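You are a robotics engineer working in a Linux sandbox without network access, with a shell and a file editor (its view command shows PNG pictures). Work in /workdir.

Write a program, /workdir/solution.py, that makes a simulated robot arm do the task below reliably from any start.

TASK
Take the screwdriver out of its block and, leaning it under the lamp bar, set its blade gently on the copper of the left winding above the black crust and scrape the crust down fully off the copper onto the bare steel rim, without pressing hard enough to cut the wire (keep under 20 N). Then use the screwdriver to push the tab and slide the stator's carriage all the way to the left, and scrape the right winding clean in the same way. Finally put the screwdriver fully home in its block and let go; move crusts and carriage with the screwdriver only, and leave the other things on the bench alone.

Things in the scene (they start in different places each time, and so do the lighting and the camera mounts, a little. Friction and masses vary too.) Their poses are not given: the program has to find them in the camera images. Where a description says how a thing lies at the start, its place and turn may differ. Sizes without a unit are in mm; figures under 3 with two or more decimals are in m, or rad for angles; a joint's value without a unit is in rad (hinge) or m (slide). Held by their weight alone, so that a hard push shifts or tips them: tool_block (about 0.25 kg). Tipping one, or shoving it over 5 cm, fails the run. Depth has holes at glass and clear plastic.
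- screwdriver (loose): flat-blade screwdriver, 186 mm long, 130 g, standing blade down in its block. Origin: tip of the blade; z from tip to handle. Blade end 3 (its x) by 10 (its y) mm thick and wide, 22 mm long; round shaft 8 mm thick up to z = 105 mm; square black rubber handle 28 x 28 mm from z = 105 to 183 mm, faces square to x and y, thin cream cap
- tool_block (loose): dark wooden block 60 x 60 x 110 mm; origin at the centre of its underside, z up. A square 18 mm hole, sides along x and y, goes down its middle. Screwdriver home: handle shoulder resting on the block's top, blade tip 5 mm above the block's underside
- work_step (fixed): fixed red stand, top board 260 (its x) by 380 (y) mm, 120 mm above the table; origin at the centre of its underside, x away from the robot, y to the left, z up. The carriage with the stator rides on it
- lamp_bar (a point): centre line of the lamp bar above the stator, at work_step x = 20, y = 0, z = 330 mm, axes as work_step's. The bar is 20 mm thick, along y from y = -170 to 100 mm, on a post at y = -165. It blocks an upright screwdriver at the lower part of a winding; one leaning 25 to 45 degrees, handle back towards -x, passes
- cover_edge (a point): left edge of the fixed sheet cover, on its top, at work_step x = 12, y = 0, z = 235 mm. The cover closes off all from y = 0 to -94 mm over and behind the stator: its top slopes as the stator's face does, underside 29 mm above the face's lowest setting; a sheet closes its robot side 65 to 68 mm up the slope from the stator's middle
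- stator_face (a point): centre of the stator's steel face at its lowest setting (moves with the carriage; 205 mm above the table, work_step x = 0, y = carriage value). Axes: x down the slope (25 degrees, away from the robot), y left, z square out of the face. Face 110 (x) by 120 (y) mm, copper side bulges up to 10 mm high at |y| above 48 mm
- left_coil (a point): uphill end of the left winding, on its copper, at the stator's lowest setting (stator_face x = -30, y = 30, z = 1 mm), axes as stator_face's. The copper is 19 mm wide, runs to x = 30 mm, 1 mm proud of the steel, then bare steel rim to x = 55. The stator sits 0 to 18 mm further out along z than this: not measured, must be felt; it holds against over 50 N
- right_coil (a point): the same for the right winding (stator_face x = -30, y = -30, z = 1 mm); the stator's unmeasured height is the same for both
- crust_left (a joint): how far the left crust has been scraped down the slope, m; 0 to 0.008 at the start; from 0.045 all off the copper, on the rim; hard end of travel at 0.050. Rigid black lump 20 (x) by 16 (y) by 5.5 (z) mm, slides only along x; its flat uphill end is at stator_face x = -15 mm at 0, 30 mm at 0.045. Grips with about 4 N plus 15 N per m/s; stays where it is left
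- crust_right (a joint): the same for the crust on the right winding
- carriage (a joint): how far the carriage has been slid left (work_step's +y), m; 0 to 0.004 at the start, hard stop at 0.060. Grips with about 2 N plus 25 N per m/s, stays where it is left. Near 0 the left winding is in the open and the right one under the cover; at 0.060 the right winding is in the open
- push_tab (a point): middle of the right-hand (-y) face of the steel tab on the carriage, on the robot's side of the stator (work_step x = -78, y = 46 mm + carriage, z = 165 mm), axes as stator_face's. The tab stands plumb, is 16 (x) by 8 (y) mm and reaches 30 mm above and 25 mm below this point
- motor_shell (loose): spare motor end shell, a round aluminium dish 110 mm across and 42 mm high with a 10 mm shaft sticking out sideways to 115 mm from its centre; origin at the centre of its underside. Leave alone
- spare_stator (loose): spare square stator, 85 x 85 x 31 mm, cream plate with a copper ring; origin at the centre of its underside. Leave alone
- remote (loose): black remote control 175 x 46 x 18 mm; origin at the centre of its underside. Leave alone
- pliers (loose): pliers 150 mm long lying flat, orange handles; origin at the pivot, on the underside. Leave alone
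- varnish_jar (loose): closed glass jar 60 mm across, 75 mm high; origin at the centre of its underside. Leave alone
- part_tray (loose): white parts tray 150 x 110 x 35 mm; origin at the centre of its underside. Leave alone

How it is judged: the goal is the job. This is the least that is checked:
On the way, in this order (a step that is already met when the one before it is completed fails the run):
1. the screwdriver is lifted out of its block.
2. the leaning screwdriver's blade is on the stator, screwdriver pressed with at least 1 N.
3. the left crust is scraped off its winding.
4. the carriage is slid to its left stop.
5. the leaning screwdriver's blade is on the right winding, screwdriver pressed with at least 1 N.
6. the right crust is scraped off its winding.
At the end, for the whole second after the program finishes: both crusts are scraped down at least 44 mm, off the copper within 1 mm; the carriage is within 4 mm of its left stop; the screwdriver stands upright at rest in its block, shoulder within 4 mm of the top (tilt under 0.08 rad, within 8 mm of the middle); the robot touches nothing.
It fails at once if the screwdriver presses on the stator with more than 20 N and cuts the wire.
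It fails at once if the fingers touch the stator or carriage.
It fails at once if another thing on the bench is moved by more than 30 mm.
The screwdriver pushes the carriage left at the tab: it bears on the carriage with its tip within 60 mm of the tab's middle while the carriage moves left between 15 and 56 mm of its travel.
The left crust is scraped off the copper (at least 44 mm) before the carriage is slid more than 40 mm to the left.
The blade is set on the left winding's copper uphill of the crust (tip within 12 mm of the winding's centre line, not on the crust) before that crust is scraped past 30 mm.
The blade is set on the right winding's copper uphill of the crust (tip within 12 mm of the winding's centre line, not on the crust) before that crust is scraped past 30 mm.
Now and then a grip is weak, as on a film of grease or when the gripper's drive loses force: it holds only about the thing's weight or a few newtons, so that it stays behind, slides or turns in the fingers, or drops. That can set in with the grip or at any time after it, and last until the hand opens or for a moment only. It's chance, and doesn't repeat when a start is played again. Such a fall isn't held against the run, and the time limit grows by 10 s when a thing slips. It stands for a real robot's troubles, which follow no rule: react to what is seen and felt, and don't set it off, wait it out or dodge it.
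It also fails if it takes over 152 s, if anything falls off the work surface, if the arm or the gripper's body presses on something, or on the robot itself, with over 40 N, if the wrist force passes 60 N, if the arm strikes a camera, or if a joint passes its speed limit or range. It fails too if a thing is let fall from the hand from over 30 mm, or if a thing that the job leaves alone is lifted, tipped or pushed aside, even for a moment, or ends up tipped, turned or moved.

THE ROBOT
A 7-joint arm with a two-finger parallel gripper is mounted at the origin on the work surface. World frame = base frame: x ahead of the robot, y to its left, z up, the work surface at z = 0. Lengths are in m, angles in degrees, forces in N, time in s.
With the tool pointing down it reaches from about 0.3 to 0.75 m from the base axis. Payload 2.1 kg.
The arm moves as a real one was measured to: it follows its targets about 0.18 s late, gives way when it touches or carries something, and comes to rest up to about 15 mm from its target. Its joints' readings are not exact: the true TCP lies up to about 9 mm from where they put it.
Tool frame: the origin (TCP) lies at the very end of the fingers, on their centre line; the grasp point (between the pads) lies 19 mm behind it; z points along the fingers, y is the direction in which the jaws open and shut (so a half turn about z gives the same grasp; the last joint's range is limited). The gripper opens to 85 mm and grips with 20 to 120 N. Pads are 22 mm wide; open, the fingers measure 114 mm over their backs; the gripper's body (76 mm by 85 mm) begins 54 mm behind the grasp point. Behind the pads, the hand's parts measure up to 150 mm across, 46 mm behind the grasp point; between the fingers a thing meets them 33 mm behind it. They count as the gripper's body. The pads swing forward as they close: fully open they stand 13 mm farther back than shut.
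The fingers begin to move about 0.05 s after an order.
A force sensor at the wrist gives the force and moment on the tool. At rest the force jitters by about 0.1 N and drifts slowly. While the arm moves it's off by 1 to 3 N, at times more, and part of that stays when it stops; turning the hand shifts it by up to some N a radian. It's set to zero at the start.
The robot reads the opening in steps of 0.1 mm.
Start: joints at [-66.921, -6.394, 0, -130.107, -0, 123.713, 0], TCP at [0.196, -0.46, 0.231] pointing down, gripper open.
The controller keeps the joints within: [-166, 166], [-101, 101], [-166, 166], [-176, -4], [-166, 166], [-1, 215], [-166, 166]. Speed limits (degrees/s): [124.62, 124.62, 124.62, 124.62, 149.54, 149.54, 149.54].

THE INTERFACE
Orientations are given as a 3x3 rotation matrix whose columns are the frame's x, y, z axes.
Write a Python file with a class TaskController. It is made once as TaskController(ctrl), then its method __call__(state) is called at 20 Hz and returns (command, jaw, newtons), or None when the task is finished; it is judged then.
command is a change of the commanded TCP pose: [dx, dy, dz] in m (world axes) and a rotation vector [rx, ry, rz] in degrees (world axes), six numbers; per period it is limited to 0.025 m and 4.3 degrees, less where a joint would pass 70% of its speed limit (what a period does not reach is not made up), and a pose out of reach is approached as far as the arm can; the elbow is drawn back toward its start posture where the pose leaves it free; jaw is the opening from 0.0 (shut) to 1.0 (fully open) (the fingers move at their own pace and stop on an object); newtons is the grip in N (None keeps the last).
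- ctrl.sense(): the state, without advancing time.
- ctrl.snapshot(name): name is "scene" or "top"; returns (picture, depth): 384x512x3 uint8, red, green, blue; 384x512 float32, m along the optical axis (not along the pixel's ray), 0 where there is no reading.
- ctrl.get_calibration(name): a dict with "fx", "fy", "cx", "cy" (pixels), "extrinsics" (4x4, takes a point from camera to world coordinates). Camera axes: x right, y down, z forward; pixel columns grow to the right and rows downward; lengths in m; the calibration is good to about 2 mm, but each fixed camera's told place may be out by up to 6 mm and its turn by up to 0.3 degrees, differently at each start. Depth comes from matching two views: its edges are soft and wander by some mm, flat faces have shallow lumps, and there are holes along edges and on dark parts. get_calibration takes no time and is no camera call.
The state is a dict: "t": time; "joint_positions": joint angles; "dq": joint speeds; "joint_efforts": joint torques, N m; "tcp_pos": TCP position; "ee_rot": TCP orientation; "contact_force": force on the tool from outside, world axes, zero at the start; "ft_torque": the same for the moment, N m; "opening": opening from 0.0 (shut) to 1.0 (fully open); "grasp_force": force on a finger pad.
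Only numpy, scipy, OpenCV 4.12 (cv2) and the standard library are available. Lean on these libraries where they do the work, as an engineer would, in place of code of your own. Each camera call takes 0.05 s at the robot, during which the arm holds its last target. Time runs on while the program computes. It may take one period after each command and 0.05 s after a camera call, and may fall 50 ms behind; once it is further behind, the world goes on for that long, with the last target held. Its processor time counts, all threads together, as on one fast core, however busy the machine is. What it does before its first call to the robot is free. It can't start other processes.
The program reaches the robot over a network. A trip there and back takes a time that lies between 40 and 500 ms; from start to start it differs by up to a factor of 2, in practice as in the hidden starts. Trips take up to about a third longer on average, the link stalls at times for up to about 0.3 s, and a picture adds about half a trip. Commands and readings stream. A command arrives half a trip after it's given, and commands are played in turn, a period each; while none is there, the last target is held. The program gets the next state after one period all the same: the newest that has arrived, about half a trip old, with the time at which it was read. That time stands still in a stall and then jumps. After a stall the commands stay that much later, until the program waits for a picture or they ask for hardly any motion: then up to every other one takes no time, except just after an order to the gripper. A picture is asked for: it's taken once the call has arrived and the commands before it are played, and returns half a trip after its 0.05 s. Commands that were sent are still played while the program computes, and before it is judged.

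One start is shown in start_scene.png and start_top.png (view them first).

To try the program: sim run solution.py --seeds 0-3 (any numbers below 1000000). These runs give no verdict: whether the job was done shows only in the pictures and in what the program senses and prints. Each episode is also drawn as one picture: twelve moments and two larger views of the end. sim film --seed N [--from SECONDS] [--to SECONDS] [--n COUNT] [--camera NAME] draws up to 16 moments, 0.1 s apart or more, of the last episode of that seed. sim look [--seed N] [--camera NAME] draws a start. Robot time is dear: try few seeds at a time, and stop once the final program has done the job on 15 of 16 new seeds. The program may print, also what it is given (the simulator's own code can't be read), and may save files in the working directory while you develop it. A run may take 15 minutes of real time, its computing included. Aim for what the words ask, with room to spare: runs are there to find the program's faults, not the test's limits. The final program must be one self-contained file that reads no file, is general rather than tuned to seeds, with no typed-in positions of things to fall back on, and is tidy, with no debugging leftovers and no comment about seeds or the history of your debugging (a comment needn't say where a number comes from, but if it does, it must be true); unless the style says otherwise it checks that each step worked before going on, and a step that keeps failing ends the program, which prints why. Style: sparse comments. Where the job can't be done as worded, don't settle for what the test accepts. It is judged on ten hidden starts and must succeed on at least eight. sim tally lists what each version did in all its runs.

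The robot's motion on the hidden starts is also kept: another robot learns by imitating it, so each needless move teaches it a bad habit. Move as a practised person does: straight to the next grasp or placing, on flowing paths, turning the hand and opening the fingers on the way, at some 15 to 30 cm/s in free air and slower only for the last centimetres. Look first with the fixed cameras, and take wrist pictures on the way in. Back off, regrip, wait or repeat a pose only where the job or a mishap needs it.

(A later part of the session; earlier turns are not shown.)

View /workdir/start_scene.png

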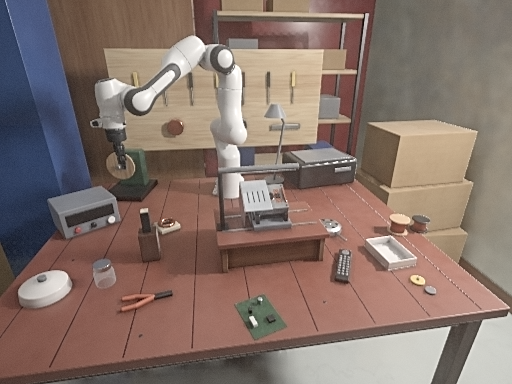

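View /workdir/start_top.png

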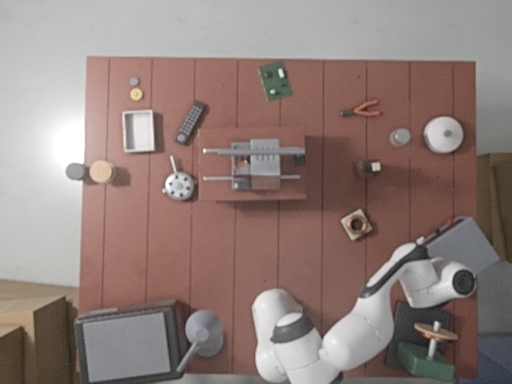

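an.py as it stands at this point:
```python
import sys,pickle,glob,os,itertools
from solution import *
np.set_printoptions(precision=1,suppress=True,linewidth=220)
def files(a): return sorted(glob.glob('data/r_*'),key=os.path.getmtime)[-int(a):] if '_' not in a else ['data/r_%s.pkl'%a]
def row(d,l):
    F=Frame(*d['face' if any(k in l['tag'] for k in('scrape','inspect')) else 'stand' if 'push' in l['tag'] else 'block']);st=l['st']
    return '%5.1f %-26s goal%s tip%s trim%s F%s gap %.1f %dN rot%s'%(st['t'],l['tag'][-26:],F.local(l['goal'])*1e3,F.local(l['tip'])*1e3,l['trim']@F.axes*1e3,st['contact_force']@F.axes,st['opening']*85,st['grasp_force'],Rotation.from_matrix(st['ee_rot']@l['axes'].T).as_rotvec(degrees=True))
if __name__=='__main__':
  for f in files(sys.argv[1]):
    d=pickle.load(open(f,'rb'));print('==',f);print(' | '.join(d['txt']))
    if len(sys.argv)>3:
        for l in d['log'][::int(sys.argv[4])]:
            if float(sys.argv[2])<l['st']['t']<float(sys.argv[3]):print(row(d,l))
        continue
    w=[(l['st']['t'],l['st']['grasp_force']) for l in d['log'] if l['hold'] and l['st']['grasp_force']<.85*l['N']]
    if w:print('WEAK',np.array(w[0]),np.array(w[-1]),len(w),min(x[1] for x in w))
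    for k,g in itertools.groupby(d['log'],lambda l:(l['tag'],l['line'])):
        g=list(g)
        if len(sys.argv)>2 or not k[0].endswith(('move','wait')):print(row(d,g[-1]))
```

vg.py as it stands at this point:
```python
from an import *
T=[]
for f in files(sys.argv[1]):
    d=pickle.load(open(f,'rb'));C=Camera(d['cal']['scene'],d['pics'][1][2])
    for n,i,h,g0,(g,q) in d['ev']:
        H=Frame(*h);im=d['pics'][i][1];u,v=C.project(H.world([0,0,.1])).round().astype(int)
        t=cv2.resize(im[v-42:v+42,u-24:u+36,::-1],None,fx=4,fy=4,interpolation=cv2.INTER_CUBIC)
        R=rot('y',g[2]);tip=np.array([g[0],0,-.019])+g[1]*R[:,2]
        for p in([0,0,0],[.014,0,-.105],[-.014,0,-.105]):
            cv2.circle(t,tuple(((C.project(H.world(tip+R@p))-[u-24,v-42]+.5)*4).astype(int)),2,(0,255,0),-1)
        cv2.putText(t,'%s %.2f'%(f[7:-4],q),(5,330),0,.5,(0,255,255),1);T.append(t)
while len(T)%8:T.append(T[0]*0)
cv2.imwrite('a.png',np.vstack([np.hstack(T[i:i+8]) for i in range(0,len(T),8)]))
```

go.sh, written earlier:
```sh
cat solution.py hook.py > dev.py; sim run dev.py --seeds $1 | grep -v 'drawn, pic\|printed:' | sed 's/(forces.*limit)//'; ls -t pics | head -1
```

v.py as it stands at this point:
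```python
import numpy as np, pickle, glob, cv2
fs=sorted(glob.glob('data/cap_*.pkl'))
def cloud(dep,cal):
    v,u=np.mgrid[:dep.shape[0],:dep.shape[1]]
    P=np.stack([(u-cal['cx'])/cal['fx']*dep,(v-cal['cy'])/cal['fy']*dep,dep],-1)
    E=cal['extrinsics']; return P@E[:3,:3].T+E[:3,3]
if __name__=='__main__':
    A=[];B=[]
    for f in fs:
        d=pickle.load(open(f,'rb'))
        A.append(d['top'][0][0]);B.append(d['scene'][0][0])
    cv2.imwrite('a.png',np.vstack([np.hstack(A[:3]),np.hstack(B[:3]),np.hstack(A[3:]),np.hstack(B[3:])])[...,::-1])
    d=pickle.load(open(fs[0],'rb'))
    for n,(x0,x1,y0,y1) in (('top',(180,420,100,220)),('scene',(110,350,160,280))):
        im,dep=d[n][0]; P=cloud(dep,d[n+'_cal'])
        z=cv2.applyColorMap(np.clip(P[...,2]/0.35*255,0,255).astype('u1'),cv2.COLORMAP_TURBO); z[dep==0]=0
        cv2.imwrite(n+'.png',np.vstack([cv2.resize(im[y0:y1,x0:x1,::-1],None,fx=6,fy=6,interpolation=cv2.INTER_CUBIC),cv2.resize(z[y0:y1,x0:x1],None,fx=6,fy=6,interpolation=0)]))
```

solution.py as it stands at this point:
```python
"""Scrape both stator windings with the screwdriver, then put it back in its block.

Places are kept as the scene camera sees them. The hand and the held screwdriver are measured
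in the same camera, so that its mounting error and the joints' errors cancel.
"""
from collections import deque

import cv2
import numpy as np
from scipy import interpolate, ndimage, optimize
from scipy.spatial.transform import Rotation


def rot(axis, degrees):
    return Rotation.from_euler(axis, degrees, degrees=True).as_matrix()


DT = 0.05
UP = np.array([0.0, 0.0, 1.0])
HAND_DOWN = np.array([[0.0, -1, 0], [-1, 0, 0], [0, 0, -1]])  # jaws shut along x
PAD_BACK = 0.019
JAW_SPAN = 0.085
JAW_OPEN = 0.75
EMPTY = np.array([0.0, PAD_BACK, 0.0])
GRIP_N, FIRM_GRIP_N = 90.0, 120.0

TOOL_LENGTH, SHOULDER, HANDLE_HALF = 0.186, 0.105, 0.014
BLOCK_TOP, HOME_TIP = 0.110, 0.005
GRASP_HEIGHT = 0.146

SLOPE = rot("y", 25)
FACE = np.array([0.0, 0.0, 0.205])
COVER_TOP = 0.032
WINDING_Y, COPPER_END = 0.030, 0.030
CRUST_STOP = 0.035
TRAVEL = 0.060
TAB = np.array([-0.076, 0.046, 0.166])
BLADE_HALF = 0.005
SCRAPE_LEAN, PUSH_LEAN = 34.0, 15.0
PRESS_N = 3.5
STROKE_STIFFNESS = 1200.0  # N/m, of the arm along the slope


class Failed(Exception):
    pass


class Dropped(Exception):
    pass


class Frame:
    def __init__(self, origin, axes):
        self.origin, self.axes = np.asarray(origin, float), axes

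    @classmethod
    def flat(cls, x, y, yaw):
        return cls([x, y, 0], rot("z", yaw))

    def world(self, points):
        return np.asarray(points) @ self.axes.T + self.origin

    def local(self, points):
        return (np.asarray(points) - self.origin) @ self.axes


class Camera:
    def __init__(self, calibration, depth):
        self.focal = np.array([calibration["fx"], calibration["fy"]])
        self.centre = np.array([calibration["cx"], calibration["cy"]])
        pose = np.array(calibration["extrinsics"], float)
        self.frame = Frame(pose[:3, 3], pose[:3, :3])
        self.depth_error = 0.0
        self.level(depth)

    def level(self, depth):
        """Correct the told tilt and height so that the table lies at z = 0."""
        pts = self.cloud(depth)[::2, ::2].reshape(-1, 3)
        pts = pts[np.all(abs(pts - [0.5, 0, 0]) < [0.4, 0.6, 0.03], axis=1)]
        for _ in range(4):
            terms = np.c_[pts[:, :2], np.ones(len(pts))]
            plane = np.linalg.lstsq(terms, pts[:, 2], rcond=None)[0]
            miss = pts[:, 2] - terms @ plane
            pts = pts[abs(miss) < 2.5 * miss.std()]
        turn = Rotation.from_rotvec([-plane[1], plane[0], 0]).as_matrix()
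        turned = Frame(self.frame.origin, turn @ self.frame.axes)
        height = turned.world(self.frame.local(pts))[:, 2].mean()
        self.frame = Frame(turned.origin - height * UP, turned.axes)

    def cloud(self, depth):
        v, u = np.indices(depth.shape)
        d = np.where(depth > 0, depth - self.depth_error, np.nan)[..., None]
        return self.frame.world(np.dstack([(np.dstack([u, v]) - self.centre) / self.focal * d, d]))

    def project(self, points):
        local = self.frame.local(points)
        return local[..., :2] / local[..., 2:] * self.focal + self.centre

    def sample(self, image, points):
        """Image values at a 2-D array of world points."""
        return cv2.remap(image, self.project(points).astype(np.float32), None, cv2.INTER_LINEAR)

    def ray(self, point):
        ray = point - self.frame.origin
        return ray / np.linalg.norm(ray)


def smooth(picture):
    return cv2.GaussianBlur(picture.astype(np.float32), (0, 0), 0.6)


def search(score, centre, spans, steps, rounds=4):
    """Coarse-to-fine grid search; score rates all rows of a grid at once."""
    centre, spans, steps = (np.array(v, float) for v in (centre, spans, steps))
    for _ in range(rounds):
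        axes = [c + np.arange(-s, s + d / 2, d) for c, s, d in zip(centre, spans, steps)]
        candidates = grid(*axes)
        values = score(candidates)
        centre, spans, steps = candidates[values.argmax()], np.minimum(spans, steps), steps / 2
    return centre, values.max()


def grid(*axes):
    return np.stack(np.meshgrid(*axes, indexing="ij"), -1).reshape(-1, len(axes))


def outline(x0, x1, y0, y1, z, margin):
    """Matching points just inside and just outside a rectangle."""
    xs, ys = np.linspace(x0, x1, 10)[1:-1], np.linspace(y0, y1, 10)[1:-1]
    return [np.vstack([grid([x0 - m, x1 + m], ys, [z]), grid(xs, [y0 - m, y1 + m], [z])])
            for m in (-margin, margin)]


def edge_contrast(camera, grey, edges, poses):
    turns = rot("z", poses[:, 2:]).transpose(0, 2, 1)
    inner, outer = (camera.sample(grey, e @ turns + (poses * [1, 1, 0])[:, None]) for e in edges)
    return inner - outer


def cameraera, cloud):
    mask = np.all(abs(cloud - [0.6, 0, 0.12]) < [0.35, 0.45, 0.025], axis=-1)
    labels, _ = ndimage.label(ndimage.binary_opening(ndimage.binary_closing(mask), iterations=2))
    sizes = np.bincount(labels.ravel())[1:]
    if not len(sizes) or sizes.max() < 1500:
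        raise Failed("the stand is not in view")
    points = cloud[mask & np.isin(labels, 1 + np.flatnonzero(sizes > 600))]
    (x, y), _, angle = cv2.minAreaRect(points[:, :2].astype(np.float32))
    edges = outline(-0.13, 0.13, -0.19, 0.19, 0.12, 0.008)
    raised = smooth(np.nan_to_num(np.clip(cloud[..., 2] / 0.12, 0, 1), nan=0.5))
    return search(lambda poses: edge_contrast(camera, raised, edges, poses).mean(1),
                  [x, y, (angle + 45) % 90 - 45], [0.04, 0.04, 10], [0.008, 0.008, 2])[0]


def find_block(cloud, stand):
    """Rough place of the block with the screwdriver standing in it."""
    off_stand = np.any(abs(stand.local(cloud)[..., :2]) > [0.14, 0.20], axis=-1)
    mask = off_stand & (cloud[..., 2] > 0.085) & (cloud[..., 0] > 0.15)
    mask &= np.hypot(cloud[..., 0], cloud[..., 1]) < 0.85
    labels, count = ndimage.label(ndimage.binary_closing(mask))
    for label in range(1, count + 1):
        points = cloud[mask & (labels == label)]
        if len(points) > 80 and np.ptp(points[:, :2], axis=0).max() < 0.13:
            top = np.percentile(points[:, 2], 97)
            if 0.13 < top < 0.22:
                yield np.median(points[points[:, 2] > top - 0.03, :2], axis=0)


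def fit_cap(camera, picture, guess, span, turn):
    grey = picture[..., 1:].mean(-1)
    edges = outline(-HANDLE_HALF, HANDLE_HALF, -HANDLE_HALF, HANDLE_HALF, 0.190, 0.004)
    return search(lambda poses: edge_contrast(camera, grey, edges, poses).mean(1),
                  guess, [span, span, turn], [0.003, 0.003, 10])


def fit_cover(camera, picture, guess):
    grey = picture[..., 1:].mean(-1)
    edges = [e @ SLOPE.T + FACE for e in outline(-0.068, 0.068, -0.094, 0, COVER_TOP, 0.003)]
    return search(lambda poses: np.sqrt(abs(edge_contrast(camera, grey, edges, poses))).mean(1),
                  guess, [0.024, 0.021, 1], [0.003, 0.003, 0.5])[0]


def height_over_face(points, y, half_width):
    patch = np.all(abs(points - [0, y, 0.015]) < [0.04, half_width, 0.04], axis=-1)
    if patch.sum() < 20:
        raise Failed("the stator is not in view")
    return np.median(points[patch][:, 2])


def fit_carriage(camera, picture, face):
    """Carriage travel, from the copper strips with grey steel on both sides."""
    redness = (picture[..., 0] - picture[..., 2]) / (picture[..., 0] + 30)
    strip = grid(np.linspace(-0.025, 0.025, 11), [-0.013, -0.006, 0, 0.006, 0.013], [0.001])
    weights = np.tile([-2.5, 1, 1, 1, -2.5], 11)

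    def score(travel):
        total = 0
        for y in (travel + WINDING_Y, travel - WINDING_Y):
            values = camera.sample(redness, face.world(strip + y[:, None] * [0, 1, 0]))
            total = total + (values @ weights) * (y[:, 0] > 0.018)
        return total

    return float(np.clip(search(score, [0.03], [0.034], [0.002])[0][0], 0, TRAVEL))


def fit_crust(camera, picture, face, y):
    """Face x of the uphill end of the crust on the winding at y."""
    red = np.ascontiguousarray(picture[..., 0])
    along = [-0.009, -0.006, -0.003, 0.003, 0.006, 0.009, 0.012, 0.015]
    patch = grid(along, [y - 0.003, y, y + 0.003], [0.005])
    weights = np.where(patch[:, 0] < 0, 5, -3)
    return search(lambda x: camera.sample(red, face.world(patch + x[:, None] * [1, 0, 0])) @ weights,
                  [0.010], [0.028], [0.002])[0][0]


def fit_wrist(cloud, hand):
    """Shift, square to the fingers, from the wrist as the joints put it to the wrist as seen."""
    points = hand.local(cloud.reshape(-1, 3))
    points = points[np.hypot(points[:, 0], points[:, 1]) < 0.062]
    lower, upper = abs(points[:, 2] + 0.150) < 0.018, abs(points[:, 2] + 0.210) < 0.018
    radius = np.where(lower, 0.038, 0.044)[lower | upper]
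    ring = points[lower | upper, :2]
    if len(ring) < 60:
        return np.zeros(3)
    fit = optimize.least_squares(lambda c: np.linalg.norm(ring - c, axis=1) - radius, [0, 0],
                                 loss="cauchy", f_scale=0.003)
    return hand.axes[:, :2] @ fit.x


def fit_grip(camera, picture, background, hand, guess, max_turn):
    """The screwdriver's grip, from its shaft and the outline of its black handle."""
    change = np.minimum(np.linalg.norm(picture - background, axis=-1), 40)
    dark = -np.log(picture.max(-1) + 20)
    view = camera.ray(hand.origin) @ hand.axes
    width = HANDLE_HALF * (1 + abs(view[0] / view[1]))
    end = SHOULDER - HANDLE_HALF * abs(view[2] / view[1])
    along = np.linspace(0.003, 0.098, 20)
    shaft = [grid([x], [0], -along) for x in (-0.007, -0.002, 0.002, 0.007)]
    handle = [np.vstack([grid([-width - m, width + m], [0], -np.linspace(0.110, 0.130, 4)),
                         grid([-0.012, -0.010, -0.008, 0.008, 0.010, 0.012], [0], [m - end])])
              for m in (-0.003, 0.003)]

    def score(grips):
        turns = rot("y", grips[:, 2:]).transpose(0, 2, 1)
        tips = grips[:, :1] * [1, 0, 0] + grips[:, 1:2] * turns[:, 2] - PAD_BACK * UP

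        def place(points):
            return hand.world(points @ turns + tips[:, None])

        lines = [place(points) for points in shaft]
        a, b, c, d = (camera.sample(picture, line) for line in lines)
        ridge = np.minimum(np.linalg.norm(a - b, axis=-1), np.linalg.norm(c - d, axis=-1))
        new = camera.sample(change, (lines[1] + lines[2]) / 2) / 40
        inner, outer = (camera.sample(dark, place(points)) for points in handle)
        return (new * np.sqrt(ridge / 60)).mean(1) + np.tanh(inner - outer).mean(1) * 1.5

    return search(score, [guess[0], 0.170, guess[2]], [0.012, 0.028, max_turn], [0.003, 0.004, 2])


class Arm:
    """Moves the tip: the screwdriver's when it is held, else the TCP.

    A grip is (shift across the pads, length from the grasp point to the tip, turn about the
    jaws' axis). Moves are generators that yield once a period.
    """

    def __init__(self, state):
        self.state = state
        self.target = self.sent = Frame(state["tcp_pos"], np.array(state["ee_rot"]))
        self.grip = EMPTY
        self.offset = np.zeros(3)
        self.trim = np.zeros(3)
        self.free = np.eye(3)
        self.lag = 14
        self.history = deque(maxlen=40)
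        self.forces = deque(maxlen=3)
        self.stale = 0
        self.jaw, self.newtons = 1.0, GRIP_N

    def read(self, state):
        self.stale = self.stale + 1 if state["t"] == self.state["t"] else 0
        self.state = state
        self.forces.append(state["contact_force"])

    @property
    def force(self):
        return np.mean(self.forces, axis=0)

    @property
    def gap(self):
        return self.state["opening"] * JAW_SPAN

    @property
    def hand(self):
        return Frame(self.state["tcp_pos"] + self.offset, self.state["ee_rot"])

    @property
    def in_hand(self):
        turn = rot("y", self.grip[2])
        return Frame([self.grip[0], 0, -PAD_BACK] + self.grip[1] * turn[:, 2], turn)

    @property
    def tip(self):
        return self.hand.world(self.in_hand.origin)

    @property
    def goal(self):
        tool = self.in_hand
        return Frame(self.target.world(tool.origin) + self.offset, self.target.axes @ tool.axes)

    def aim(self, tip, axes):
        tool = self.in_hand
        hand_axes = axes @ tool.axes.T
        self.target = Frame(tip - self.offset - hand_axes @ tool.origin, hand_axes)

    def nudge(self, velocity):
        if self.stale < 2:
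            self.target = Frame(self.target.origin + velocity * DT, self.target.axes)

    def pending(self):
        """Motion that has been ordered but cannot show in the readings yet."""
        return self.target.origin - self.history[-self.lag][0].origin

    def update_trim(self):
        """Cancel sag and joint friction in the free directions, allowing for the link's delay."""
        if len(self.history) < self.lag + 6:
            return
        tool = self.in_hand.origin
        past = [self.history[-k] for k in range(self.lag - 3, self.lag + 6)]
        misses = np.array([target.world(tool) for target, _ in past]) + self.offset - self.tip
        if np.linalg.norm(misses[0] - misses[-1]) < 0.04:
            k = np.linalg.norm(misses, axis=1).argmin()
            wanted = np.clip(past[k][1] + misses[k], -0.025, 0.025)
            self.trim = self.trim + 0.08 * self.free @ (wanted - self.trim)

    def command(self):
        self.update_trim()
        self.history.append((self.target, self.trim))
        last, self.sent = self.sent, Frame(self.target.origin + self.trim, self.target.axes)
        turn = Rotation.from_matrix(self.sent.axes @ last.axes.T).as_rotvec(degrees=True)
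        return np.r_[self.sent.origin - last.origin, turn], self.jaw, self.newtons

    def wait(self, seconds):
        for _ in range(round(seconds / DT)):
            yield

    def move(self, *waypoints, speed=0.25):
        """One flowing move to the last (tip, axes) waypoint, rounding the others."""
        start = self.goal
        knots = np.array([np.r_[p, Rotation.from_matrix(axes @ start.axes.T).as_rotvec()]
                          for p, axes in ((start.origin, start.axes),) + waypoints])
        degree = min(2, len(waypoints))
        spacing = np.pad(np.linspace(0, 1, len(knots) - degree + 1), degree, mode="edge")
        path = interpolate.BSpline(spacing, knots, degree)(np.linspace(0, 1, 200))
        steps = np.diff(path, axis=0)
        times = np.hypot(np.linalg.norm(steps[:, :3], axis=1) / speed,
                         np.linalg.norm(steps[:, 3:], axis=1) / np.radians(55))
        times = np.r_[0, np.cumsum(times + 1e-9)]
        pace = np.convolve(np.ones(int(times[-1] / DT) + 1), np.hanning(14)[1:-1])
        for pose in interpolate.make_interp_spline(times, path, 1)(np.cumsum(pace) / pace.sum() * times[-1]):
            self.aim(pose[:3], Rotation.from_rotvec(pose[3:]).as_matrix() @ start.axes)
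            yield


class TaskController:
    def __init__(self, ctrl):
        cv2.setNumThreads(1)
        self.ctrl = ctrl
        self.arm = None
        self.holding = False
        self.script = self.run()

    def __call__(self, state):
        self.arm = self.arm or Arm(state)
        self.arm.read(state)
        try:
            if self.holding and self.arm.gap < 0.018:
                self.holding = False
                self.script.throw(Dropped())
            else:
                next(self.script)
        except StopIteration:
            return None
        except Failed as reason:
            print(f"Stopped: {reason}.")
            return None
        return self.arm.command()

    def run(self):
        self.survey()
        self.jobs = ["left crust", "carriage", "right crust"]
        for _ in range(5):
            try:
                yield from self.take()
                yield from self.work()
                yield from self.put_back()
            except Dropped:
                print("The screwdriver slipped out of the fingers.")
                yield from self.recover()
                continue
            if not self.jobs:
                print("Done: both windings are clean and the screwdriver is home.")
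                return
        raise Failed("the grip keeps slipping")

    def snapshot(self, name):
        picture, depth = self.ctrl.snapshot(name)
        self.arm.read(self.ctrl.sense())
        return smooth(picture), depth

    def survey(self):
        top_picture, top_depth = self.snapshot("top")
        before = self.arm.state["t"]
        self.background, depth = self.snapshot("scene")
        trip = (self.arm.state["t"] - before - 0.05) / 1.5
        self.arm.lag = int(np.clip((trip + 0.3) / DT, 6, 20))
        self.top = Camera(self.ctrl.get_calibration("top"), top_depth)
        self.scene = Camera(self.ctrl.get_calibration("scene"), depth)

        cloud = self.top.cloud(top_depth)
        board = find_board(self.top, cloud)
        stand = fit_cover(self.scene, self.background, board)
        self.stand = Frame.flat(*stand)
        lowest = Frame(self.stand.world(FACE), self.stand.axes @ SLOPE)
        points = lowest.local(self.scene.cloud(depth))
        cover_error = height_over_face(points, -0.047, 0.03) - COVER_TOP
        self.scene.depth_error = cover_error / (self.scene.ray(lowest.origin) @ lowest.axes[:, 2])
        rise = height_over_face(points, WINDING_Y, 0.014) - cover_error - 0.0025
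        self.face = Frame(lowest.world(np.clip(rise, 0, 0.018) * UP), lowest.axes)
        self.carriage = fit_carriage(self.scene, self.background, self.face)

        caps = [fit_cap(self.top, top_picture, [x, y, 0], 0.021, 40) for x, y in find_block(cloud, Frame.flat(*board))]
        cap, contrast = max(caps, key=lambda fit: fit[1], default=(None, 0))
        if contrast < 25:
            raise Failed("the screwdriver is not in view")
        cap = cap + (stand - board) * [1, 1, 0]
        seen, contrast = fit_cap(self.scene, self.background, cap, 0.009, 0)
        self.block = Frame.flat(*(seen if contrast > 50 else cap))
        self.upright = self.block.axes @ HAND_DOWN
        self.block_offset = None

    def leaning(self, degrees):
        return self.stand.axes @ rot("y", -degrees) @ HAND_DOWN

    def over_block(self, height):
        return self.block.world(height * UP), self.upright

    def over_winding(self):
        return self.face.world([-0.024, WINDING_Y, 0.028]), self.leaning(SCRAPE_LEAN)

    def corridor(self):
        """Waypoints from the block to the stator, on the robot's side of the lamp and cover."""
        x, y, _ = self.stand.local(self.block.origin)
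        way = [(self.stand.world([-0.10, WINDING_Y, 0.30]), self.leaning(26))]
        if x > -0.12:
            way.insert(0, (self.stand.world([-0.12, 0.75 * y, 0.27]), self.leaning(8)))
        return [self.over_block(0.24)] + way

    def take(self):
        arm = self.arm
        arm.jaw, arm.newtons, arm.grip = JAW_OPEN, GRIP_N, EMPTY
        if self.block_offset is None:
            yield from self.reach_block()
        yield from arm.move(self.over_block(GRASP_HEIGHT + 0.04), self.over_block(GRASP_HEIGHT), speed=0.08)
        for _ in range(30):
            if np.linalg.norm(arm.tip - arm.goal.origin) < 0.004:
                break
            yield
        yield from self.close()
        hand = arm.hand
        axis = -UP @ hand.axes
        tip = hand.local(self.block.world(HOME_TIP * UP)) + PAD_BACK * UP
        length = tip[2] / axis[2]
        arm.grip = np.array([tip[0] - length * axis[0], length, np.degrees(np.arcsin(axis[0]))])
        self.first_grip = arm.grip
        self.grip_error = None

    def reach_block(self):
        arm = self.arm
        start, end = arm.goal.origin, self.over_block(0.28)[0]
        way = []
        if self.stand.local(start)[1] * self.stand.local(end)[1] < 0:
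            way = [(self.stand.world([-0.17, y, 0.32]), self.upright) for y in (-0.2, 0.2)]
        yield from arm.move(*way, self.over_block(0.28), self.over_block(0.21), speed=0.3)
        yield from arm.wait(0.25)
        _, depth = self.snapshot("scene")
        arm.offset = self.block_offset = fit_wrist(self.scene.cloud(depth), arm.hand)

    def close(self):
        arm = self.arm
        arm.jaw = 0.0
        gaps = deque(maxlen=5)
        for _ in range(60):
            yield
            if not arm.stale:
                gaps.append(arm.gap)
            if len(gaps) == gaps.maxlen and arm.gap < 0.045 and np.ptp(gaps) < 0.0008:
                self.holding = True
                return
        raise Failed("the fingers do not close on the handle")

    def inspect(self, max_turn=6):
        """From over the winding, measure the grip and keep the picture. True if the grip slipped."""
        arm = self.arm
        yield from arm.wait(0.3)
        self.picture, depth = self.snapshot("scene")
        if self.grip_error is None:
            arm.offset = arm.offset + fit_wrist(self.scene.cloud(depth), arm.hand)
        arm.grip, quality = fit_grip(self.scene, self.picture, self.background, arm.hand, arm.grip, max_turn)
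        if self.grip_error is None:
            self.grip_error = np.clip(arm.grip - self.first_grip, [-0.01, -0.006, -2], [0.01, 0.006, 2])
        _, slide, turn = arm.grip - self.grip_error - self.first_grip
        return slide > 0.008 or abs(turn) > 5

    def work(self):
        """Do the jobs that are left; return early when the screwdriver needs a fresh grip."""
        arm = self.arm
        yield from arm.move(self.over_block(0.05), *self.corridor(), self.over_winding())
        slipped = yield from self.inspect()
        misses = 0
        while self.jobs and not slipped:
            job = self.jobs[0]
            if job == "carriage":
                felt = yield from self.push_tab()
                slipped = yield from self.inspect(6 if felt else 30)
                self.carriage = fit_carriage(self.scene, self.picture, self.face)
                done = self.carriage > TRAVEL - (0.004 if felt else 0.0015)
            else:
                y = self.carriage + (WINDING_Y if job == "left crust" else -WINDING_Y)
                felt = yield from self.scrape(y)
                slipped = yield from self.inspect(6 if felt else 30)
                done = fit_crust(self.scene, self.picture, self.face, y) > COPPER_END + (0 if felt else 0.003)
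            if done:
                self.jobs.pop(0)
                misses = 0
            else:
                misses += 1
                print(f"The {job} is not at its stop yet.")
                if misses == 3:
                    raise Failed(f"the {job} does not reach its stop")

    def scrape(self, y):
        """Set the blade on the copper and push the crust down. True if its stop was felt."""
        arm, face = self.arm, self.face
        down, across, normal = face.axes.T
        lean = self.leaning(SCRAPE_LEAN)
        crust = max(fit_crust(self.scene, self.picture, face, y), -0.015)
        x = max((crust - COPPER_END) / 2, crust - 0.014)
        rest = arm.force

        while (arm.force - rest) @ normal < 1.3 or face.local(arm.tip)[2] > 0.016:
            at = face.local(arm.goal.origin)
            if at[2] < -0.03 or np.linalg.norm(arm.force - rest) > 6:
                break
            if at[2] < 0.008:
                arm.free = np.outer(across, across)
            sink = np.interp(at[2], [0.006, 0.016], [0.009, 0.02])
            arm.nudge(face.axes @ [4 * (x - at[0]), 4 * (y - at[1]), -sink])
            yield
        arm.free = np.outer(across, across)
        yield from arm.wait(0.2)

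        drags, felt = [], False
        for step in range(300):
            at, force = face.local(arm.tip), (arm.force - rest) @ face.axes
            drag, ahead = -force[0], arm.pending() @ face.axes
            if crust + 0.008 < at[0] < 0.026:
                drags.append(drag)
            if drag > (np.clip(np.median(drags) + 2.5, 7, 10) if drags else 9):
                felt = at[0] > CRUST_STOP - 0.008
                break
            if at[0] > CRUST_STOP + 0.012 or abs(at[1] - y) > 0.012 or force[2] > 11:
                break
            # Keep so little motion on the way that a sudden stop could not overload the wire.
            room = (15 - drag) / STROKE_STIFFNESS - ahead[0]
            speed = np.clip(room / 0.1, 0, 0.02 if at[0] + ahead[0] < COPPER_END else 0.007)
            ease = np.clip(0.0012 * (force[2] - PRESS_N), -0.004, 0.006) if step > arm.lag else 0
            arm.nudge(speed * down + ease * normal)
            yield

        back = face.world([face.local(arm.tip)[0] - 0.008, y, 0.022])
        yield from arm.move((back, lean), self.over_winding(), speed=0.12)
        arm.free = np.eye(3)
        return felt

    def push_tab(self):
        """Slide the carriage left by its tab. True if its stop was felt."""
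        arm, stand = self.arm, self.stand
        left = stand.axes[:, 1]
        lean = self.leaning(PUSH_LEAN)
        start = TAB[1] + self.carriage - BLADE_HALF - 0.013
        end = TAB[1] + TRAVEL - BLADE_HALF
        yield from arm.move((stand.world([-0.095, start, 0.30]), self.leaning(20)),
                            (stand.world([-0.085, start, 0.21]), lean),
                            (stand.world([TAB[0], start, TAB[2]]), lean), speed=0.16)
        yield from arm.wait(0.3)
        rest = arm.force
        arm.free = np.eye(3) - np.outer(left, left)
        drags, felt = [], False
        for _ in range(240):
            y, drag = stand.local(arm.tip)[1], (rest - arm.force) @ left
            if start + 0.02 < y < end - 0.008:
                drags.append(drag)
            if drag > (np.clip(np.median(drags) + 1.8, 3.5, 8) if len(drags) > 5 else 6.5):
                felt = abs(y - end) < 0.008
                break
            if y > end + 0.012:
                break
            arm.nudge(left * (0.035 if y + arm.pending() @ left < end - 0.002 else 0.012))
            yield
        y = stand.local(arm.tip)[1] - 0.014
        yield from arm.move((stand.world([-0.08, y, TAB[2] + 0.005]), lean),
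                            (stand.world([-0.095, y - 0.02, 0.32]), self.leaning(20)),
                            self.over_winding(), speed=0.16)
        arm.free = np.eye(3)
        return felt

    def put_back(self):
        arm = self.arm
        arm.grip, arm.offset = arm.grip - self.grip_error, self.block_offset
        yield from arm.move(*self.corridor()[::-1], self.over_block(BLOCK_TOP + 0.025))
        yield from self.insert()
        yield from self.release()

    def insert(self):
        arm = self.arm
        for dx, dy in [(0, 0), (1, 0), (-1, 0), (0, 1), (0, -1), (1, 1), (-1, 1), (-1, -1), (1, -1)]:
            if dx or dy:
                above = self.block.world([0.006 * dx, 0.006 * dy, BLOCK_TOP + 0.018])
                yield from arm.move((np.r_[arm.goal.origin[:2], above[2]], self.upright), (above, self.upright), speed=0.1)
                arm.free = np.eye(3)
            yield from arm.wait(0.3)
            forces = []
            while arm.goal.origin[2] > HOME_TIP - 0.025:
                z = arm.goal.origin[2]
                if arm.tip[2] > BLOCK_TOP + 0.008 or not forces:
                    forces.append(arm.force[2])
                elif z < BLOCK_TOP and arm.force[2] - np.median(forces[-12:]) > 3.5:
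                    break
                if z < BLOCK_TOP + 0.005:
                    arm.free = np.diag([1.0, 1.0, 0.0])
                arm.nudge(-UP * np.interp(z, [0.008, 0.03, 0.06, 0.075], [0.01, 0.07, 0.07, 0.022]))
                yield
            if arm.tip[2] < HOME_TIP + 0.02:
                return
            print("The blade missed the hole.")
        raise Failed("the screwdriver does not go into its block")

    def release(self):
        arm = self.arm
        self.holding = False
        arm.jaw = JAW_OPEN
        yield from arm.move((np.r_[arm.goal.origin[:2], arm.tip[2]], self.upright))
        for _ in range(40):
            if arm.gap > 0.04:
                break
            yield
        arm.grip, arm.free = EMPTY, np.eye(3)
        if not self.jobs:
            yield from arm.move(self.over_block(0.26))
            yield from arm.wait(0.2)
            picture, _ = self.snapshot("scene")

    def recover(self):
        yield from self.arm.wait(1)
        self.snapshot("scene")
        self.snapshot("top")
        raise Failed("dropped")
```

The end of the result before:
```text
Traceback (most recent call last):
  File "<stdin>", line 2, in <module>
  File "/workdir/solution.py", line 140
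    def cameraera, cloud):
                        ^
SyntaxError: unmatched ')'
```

```bash
cd /workdir; sed -i 's/def cameraera, cloud/def find_board(camera, cloud/' solution.py; cat > t1.py <<'E'
import pickle,glob,time
from solution import *
for f in sorted(glob.glob('data/cap_*')):
    d=pickle.load(open(f,'rb'))
    class C:
        def snapshot(s,n):return d[n][0]
        def sense(s):return d['st']
        def get_calibration(s,n):return d[n+'_cal']
    T=TaskController(C());T.arm=Arm(d['st']);t=time.time();T.survey()
    print(round(time.time()-t,2),T.stand.origin.round(4),T.block.origin.round(4),T.face.origin[2].round(4),round(T.carriage,4),fit_crust(T.scene,T.background,T.face,.03+T.carriage).round(4),T.scene.depth_error.round(4))
E
python3 t1.py && sh go.sh 0-2 && python3 an.py 3 && python3 vg.py 3
```

```text
0.12 [ 0.6091 -0.0553  0.    ] [ 0.4241 -0.3163  0.    ] 0.2168 0.0 -0.0098 0.0058
0.1 [ 0.6418 -0.0133  0.    ] [ 0.4331 -0.2468  0.    ] 0.2051 0.0 -0.0175 0.0059
0.1 [0.66  0.032 0.   ] [ 0.5443 -0.3483  0.    ] 0.2205 0.0008 -0.016 0.0058
0.1 [0.5922 0.0597 0.    ] [ 0.4022 -0.2838  0.    ] 0.2149 0.0 -0.0143 0.0048
0.1 [ 0.5319 -0.0098  0.    ] [ 0.4031 -0.3031  0.    ] 0.2087 0.0005 -0.0135 0.0052
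0.1 [ 0.6696 -0.0433  0.    ] [0.3508 0.391  0.    ] 0.205 0.0 -0.0115 0.0023
seed 0: ran (49.53 s, 0.38 s of it while the program computed)
  peaks : {'wrist_N': 11.12, 'joint_speed': 0.33}
    id 609_316 lag 13 stand [ 0.609 -0.055  0.   ] block [ 0.424 -0.316  0.   ]
    The carriage is not at its stop yet.
    The carriage is not at its stop yet.
    The carriage is not at its stop yet.
    Stopped: the carriage does not reach its stop.
seed 1: ran (44.26 s, 0.31 s of it while the program computed)
  peaks : {'wrist_N': 12.9, 'joint_speed': 0.32}
    id 660_348 lag 16 stand [0.66  0.032 0.   ] block [ 0.545 -0.349  0.   ]
    The left crust is not at its stop yet.
    The left crust is not at its stop yet.
    The left crust is not at its stop yet.
    Stopped: the left crust does not reach its stop.
seed 2: ran (41.34 s, 0.37 s of it while the program computed)
  peaks : {'wrist_N': 13.15, 'joint_speed': 0.4}
    id 642_247 lag 14 stand [ 0.642 -0.013  0.   ] block [ 0.433 -0.247  0.   ]
    The left crust is not at its stop yet.
    The left crust is not at its stop yet.
    The left crust is not at its stop yet.
    Stopped: the left crust does not reach its stop.
3 run
film_11_2.png
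== data/r_642_247.pkl
1.1 carriage 0.0 | 1.1 cap [ 430.4 -248.7  -21.2] q=90 | 1.1 cap [ 433.4 -247.2  -21.2] q=76 | 4.2 wrist [ 5.7  0.8 -0. ] | 11.4 wrist [-2.6  0.2 -1.7] | 11.4 grip [  9.2 162.5  -1.8] q=1.64 | 11.4 crust -17.2 | 22.8 grip [  5.  158.5  -0.3] q=1.35 | 22.8 crust 28.0 | 22.8 crust 28.0 | 31.6 grip [  6.9 160.   -0.6] q=1.35 | 31.6 crust 28.0 | 31.6 crust 28.0 | 39.8 grip [  6.2 159.5  -0.3] q=1.30 | 39.8 crust 28.5
  6.2 take                       goal[  0.   0. 146.] tip[  1.2   1.2 149.7] trim[ 0.3 -1.8  0. ] F[-0.  -0.2 -0.1] gap 63.7 0N rot[1.  0.  0.6]
  7.3 take/close                 goal[  0.   0. 146.] tip[  2.2   0.5 149. ] trim[-1.2 -2.5 -2.7] F[-1.3  0.2  3. ] gap 26.8 87N rot[ 0.9 -0.2  0.5]
 14.0 work/scrape                goal[-22.5  30.   -5.8] tip[-22.4  29.9   2.4] trim[1.2 1.7 3.6] F[ 0.5 -0.2 -0.1] gap 26.6 88N rot[-0.3  1.   0.4]
 20.4 work/scrape                goal[48.4 30.  -1.7] tip[31.6 29.9  1.6] trim[1.2 2.  3.6] F[-6.8 -0.3  2.4] gap 26.8 88N rot[-0.3  0.2  0.4]
 26.0 work/scrape                goal[ 14.   30.  -10.1] tip[15.2 31.5  4.5] trim[ 2.9 -2.8  7.7] F[ 0.4 -0.4  0.5] gap 26.6 88N rot[-0.   0.8  0.6]
 29.0 work/scrape                goal[43.3 30.  -9.4] tip[28.4 29.2  3.3] trim[ 2.9 -3.1  7.7] F[-8.4  0.9  3.6] gap 26.8 89N rot[-0.  -0.5  0.7]
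 34.1 work/scrape                goal[14.  30.  -5.1] tip[14.3 32.7  4. ] trim[ 1.8 -1.4  5.6] F[ 0.3 -0.1  0. ] gap 26.6 88N rot[ 0.6  1.  -0.4]
 37.4 work/scrape                goal[46.9 30.  -4.5] tip[29.7 29.2  2.8] trim[ 1.8 -1.7  5.6] F[-9.1 -0.1  3.2] gap 26.8 89N rot[ 0.3 -0.3  0.3]
 39.0                            goal[ 94.  321.2 240.9] tip[106.3 319.3 239.3] trim[3.8 0.2 4.7] F[ 0.9 -0.8 -1.4] gap 26.6 88N rot[-0.4  0.4 -0.1]
== data/r_660_348.pkl
1.4 carriage 1.8 | 1.4 cap [ 535.7 -343.8   -2.5] q=92 | 1.4 cap [ 545.1 -348.7   -2.5] q=96 | 4.5 wrist [4.  1.3 0. ] | 12.9 wrist [-1.9 -1.5 -1.4] | 12.9 grip [-0.00e+00  1.53e+02  1.00e-01] q=1.73 | 12.9 crust -16.5 | 25.2 grip [ -0.8 153.   -0.4] q=1.71 | 25.2 crust 29.2 | 25.2 crust 29.2 | 33.8 grip [ -0.8 152.5  -0.4] q=1.62 | 33.8 crust 29.2 | 33.8 crust 29.2 | 42.6 grip [ -0.4 153.   -0.4] q=1.72 | 42.6 crust 29.2
  7.3 take                       goal[  0.   0. 146.] tip[  2.3  -3.5 147.1] trim[-0.7  0.9 -0.9] F[-0.1 -0.3  0.2] gap 63.7 0N rot[-0.2  0.7  0.4]
  8.4 take/close                 goal[  0.   0. 146.] tip[  1.6  -2.  144.5] trim[-2.3  3.2 -0.1] F[-0.6  0.2  1.1] gap 26.8 88N rot[-0.4  0.8  0.3]
 15.7 work/scrape                goal[-22.5  31.7  -6.2] tip[-21.5  32.2   5.4] trim[ 1.  -1.5  4.4] F[ 0.1  0.2 -0.2] gap 26.8 88N rot[0.  0.6 0.8]
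 23.0 work/scrape                goal[45.4 31.7 -0.1] tip[30.2 31.8  4.8] trim[1.  0.  4.4] F[-7.2 -0.2  2.4] gap 26.8 89N rot[-0.  -0.1  0.7]
 28.0 work/scrape                goal[15.2 31.8 -6.5] tip[15.1 30.3  5.8] trim[1.1 0.2 6.3] F[0.1 0.1 0.2] gap 26.8 88N rot[-0.5  0.7  0.4]
 31.4 work/scrape                goal[45.9 31.8 -5.5] tip[30.1 30.8  4.6] trim[1.1 2.7 6.3] F[-8.   0.2  3.3] gap 26.8 89N rot[-0.8 -0.7  0.5]
 36.6 work/scrape                goal[15.2 31.7 -7.8] tip[15.9 29.9  6. ] trim[ 1.3 -1.8  7. ] F[0.1 0.2 0.2] gap 26.8 88N rot[-0.3  0.7  0.4]
 40.3 work/scrape                goal[47.5 31.7 -6.1] tip[29.9 29.5  5. ] trim[1.3 4.4 7. ] F[-9.8 -0.3  3.6] gap 26.8 90N rot[-0.6 -0.7  0.3]
 41.9                            goal[ 88.7 413.1 255.2] tip[ 97.3 426.  254.4] trim[3.1 6.3 5.7] F[ 0.  -1.  -0.7] gap 26.8 88N rot[0.1 0.4 0.9]
== data/r_609_316.pkl
1.1 carriage 0.0 | 1.1 cap [ 422.6 -317.4   11.2] q=93 | 1.1 cap [ 424.1 -316.3   11.2] q=88 | 3.7 wrist [ 3.1  0.4 -0. ] | 11.6 wrist [-1.5  0.3 -1. ] | 11.6 grip [  3.5 158.5   0.8] q=1.54 | 11.6 crust -10.0 | 22.1 grip [  3.9 155.    0. ] q=1.59 | 22.1 crust 32.2 | 31.0 grip [  3.1 156.    0.5] q=1.35 | 31.0 carriage 0.0 | 39.5 grip [  4.3 156.   -0.2] q=1.57 | 39.5 carriage 0.0 | 48.0 grip [  2.8 157.    0.5] q=1.58 | 48.0 carriage 0.0
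  6.4 take                       goal[  0.   0. 146.] tip[  2.8  -2.2 148. ] trim[-2.6 -1.  -1.5] F[ 0.1  0.2 -0.1] gap 63.7 0N rot[ 1.  -0.   0.4]
  7.5 take/close                 goal[  0.   0. 146.] tip[  1.1  -1.5 145.4] trim[-3.9  0.6 -1.5] F[0.  0.5 1.3] gap 26.8 88N rot[0.8 0.  0.4]
 14.1 work/scrape                goal[-20.   30.   -5.2] tip[-20.1  30.1   2.7] trim[1.4 1.5 3.6] F[0.5 0.1 0.1] gap 26.8 88N rot[-0.2  1.   0.4]
 20.1 work/scrape                goal[48.4 30.  -1.9] tip[33.3 29.8  2. ] trim[1.4 3.3 3.6] F[-6.9 -0.6  2.9] gap 26.8 89N rot[-0.4  0.1  0.4]
 27.7 work/push_tab              goal[-76.  122.7 166. ] tip[-76.7  99.7 162.9] trim[9.1 4.3 7.1] F[-0.8 -5.1 -0.7] gap 26.8 88N rot[-0.4  0.9  0.4]
 36.3 work/push_tab              goal[-76.  122.1 166. ] tip[-78.6  99.2 164.2] trim[ 6.6 -0.9  5.4] F[-0.3 -4.3 -0.6] gap 26.8 88N rot[-0.5  0.6  0.7]
 44.8 work/push_tab              goal[-76. 121. 166.] tip[-77.3  99.8 164.4] trim[ 6.5 -2.   5.6] F[-0.  -4.4 -0.6] gap 26.8 89N rot[-0.3  0.5  0.6]
 47.2                            goal[240.4 248.9 250.6] tip[242.4 249.2 252.5] trim[ 4.9 -4.3  8.8] F[ 1.6 -0.6 -2.7] gap 26.8 89N rot[ 1.4  3.5 -1. ]
```

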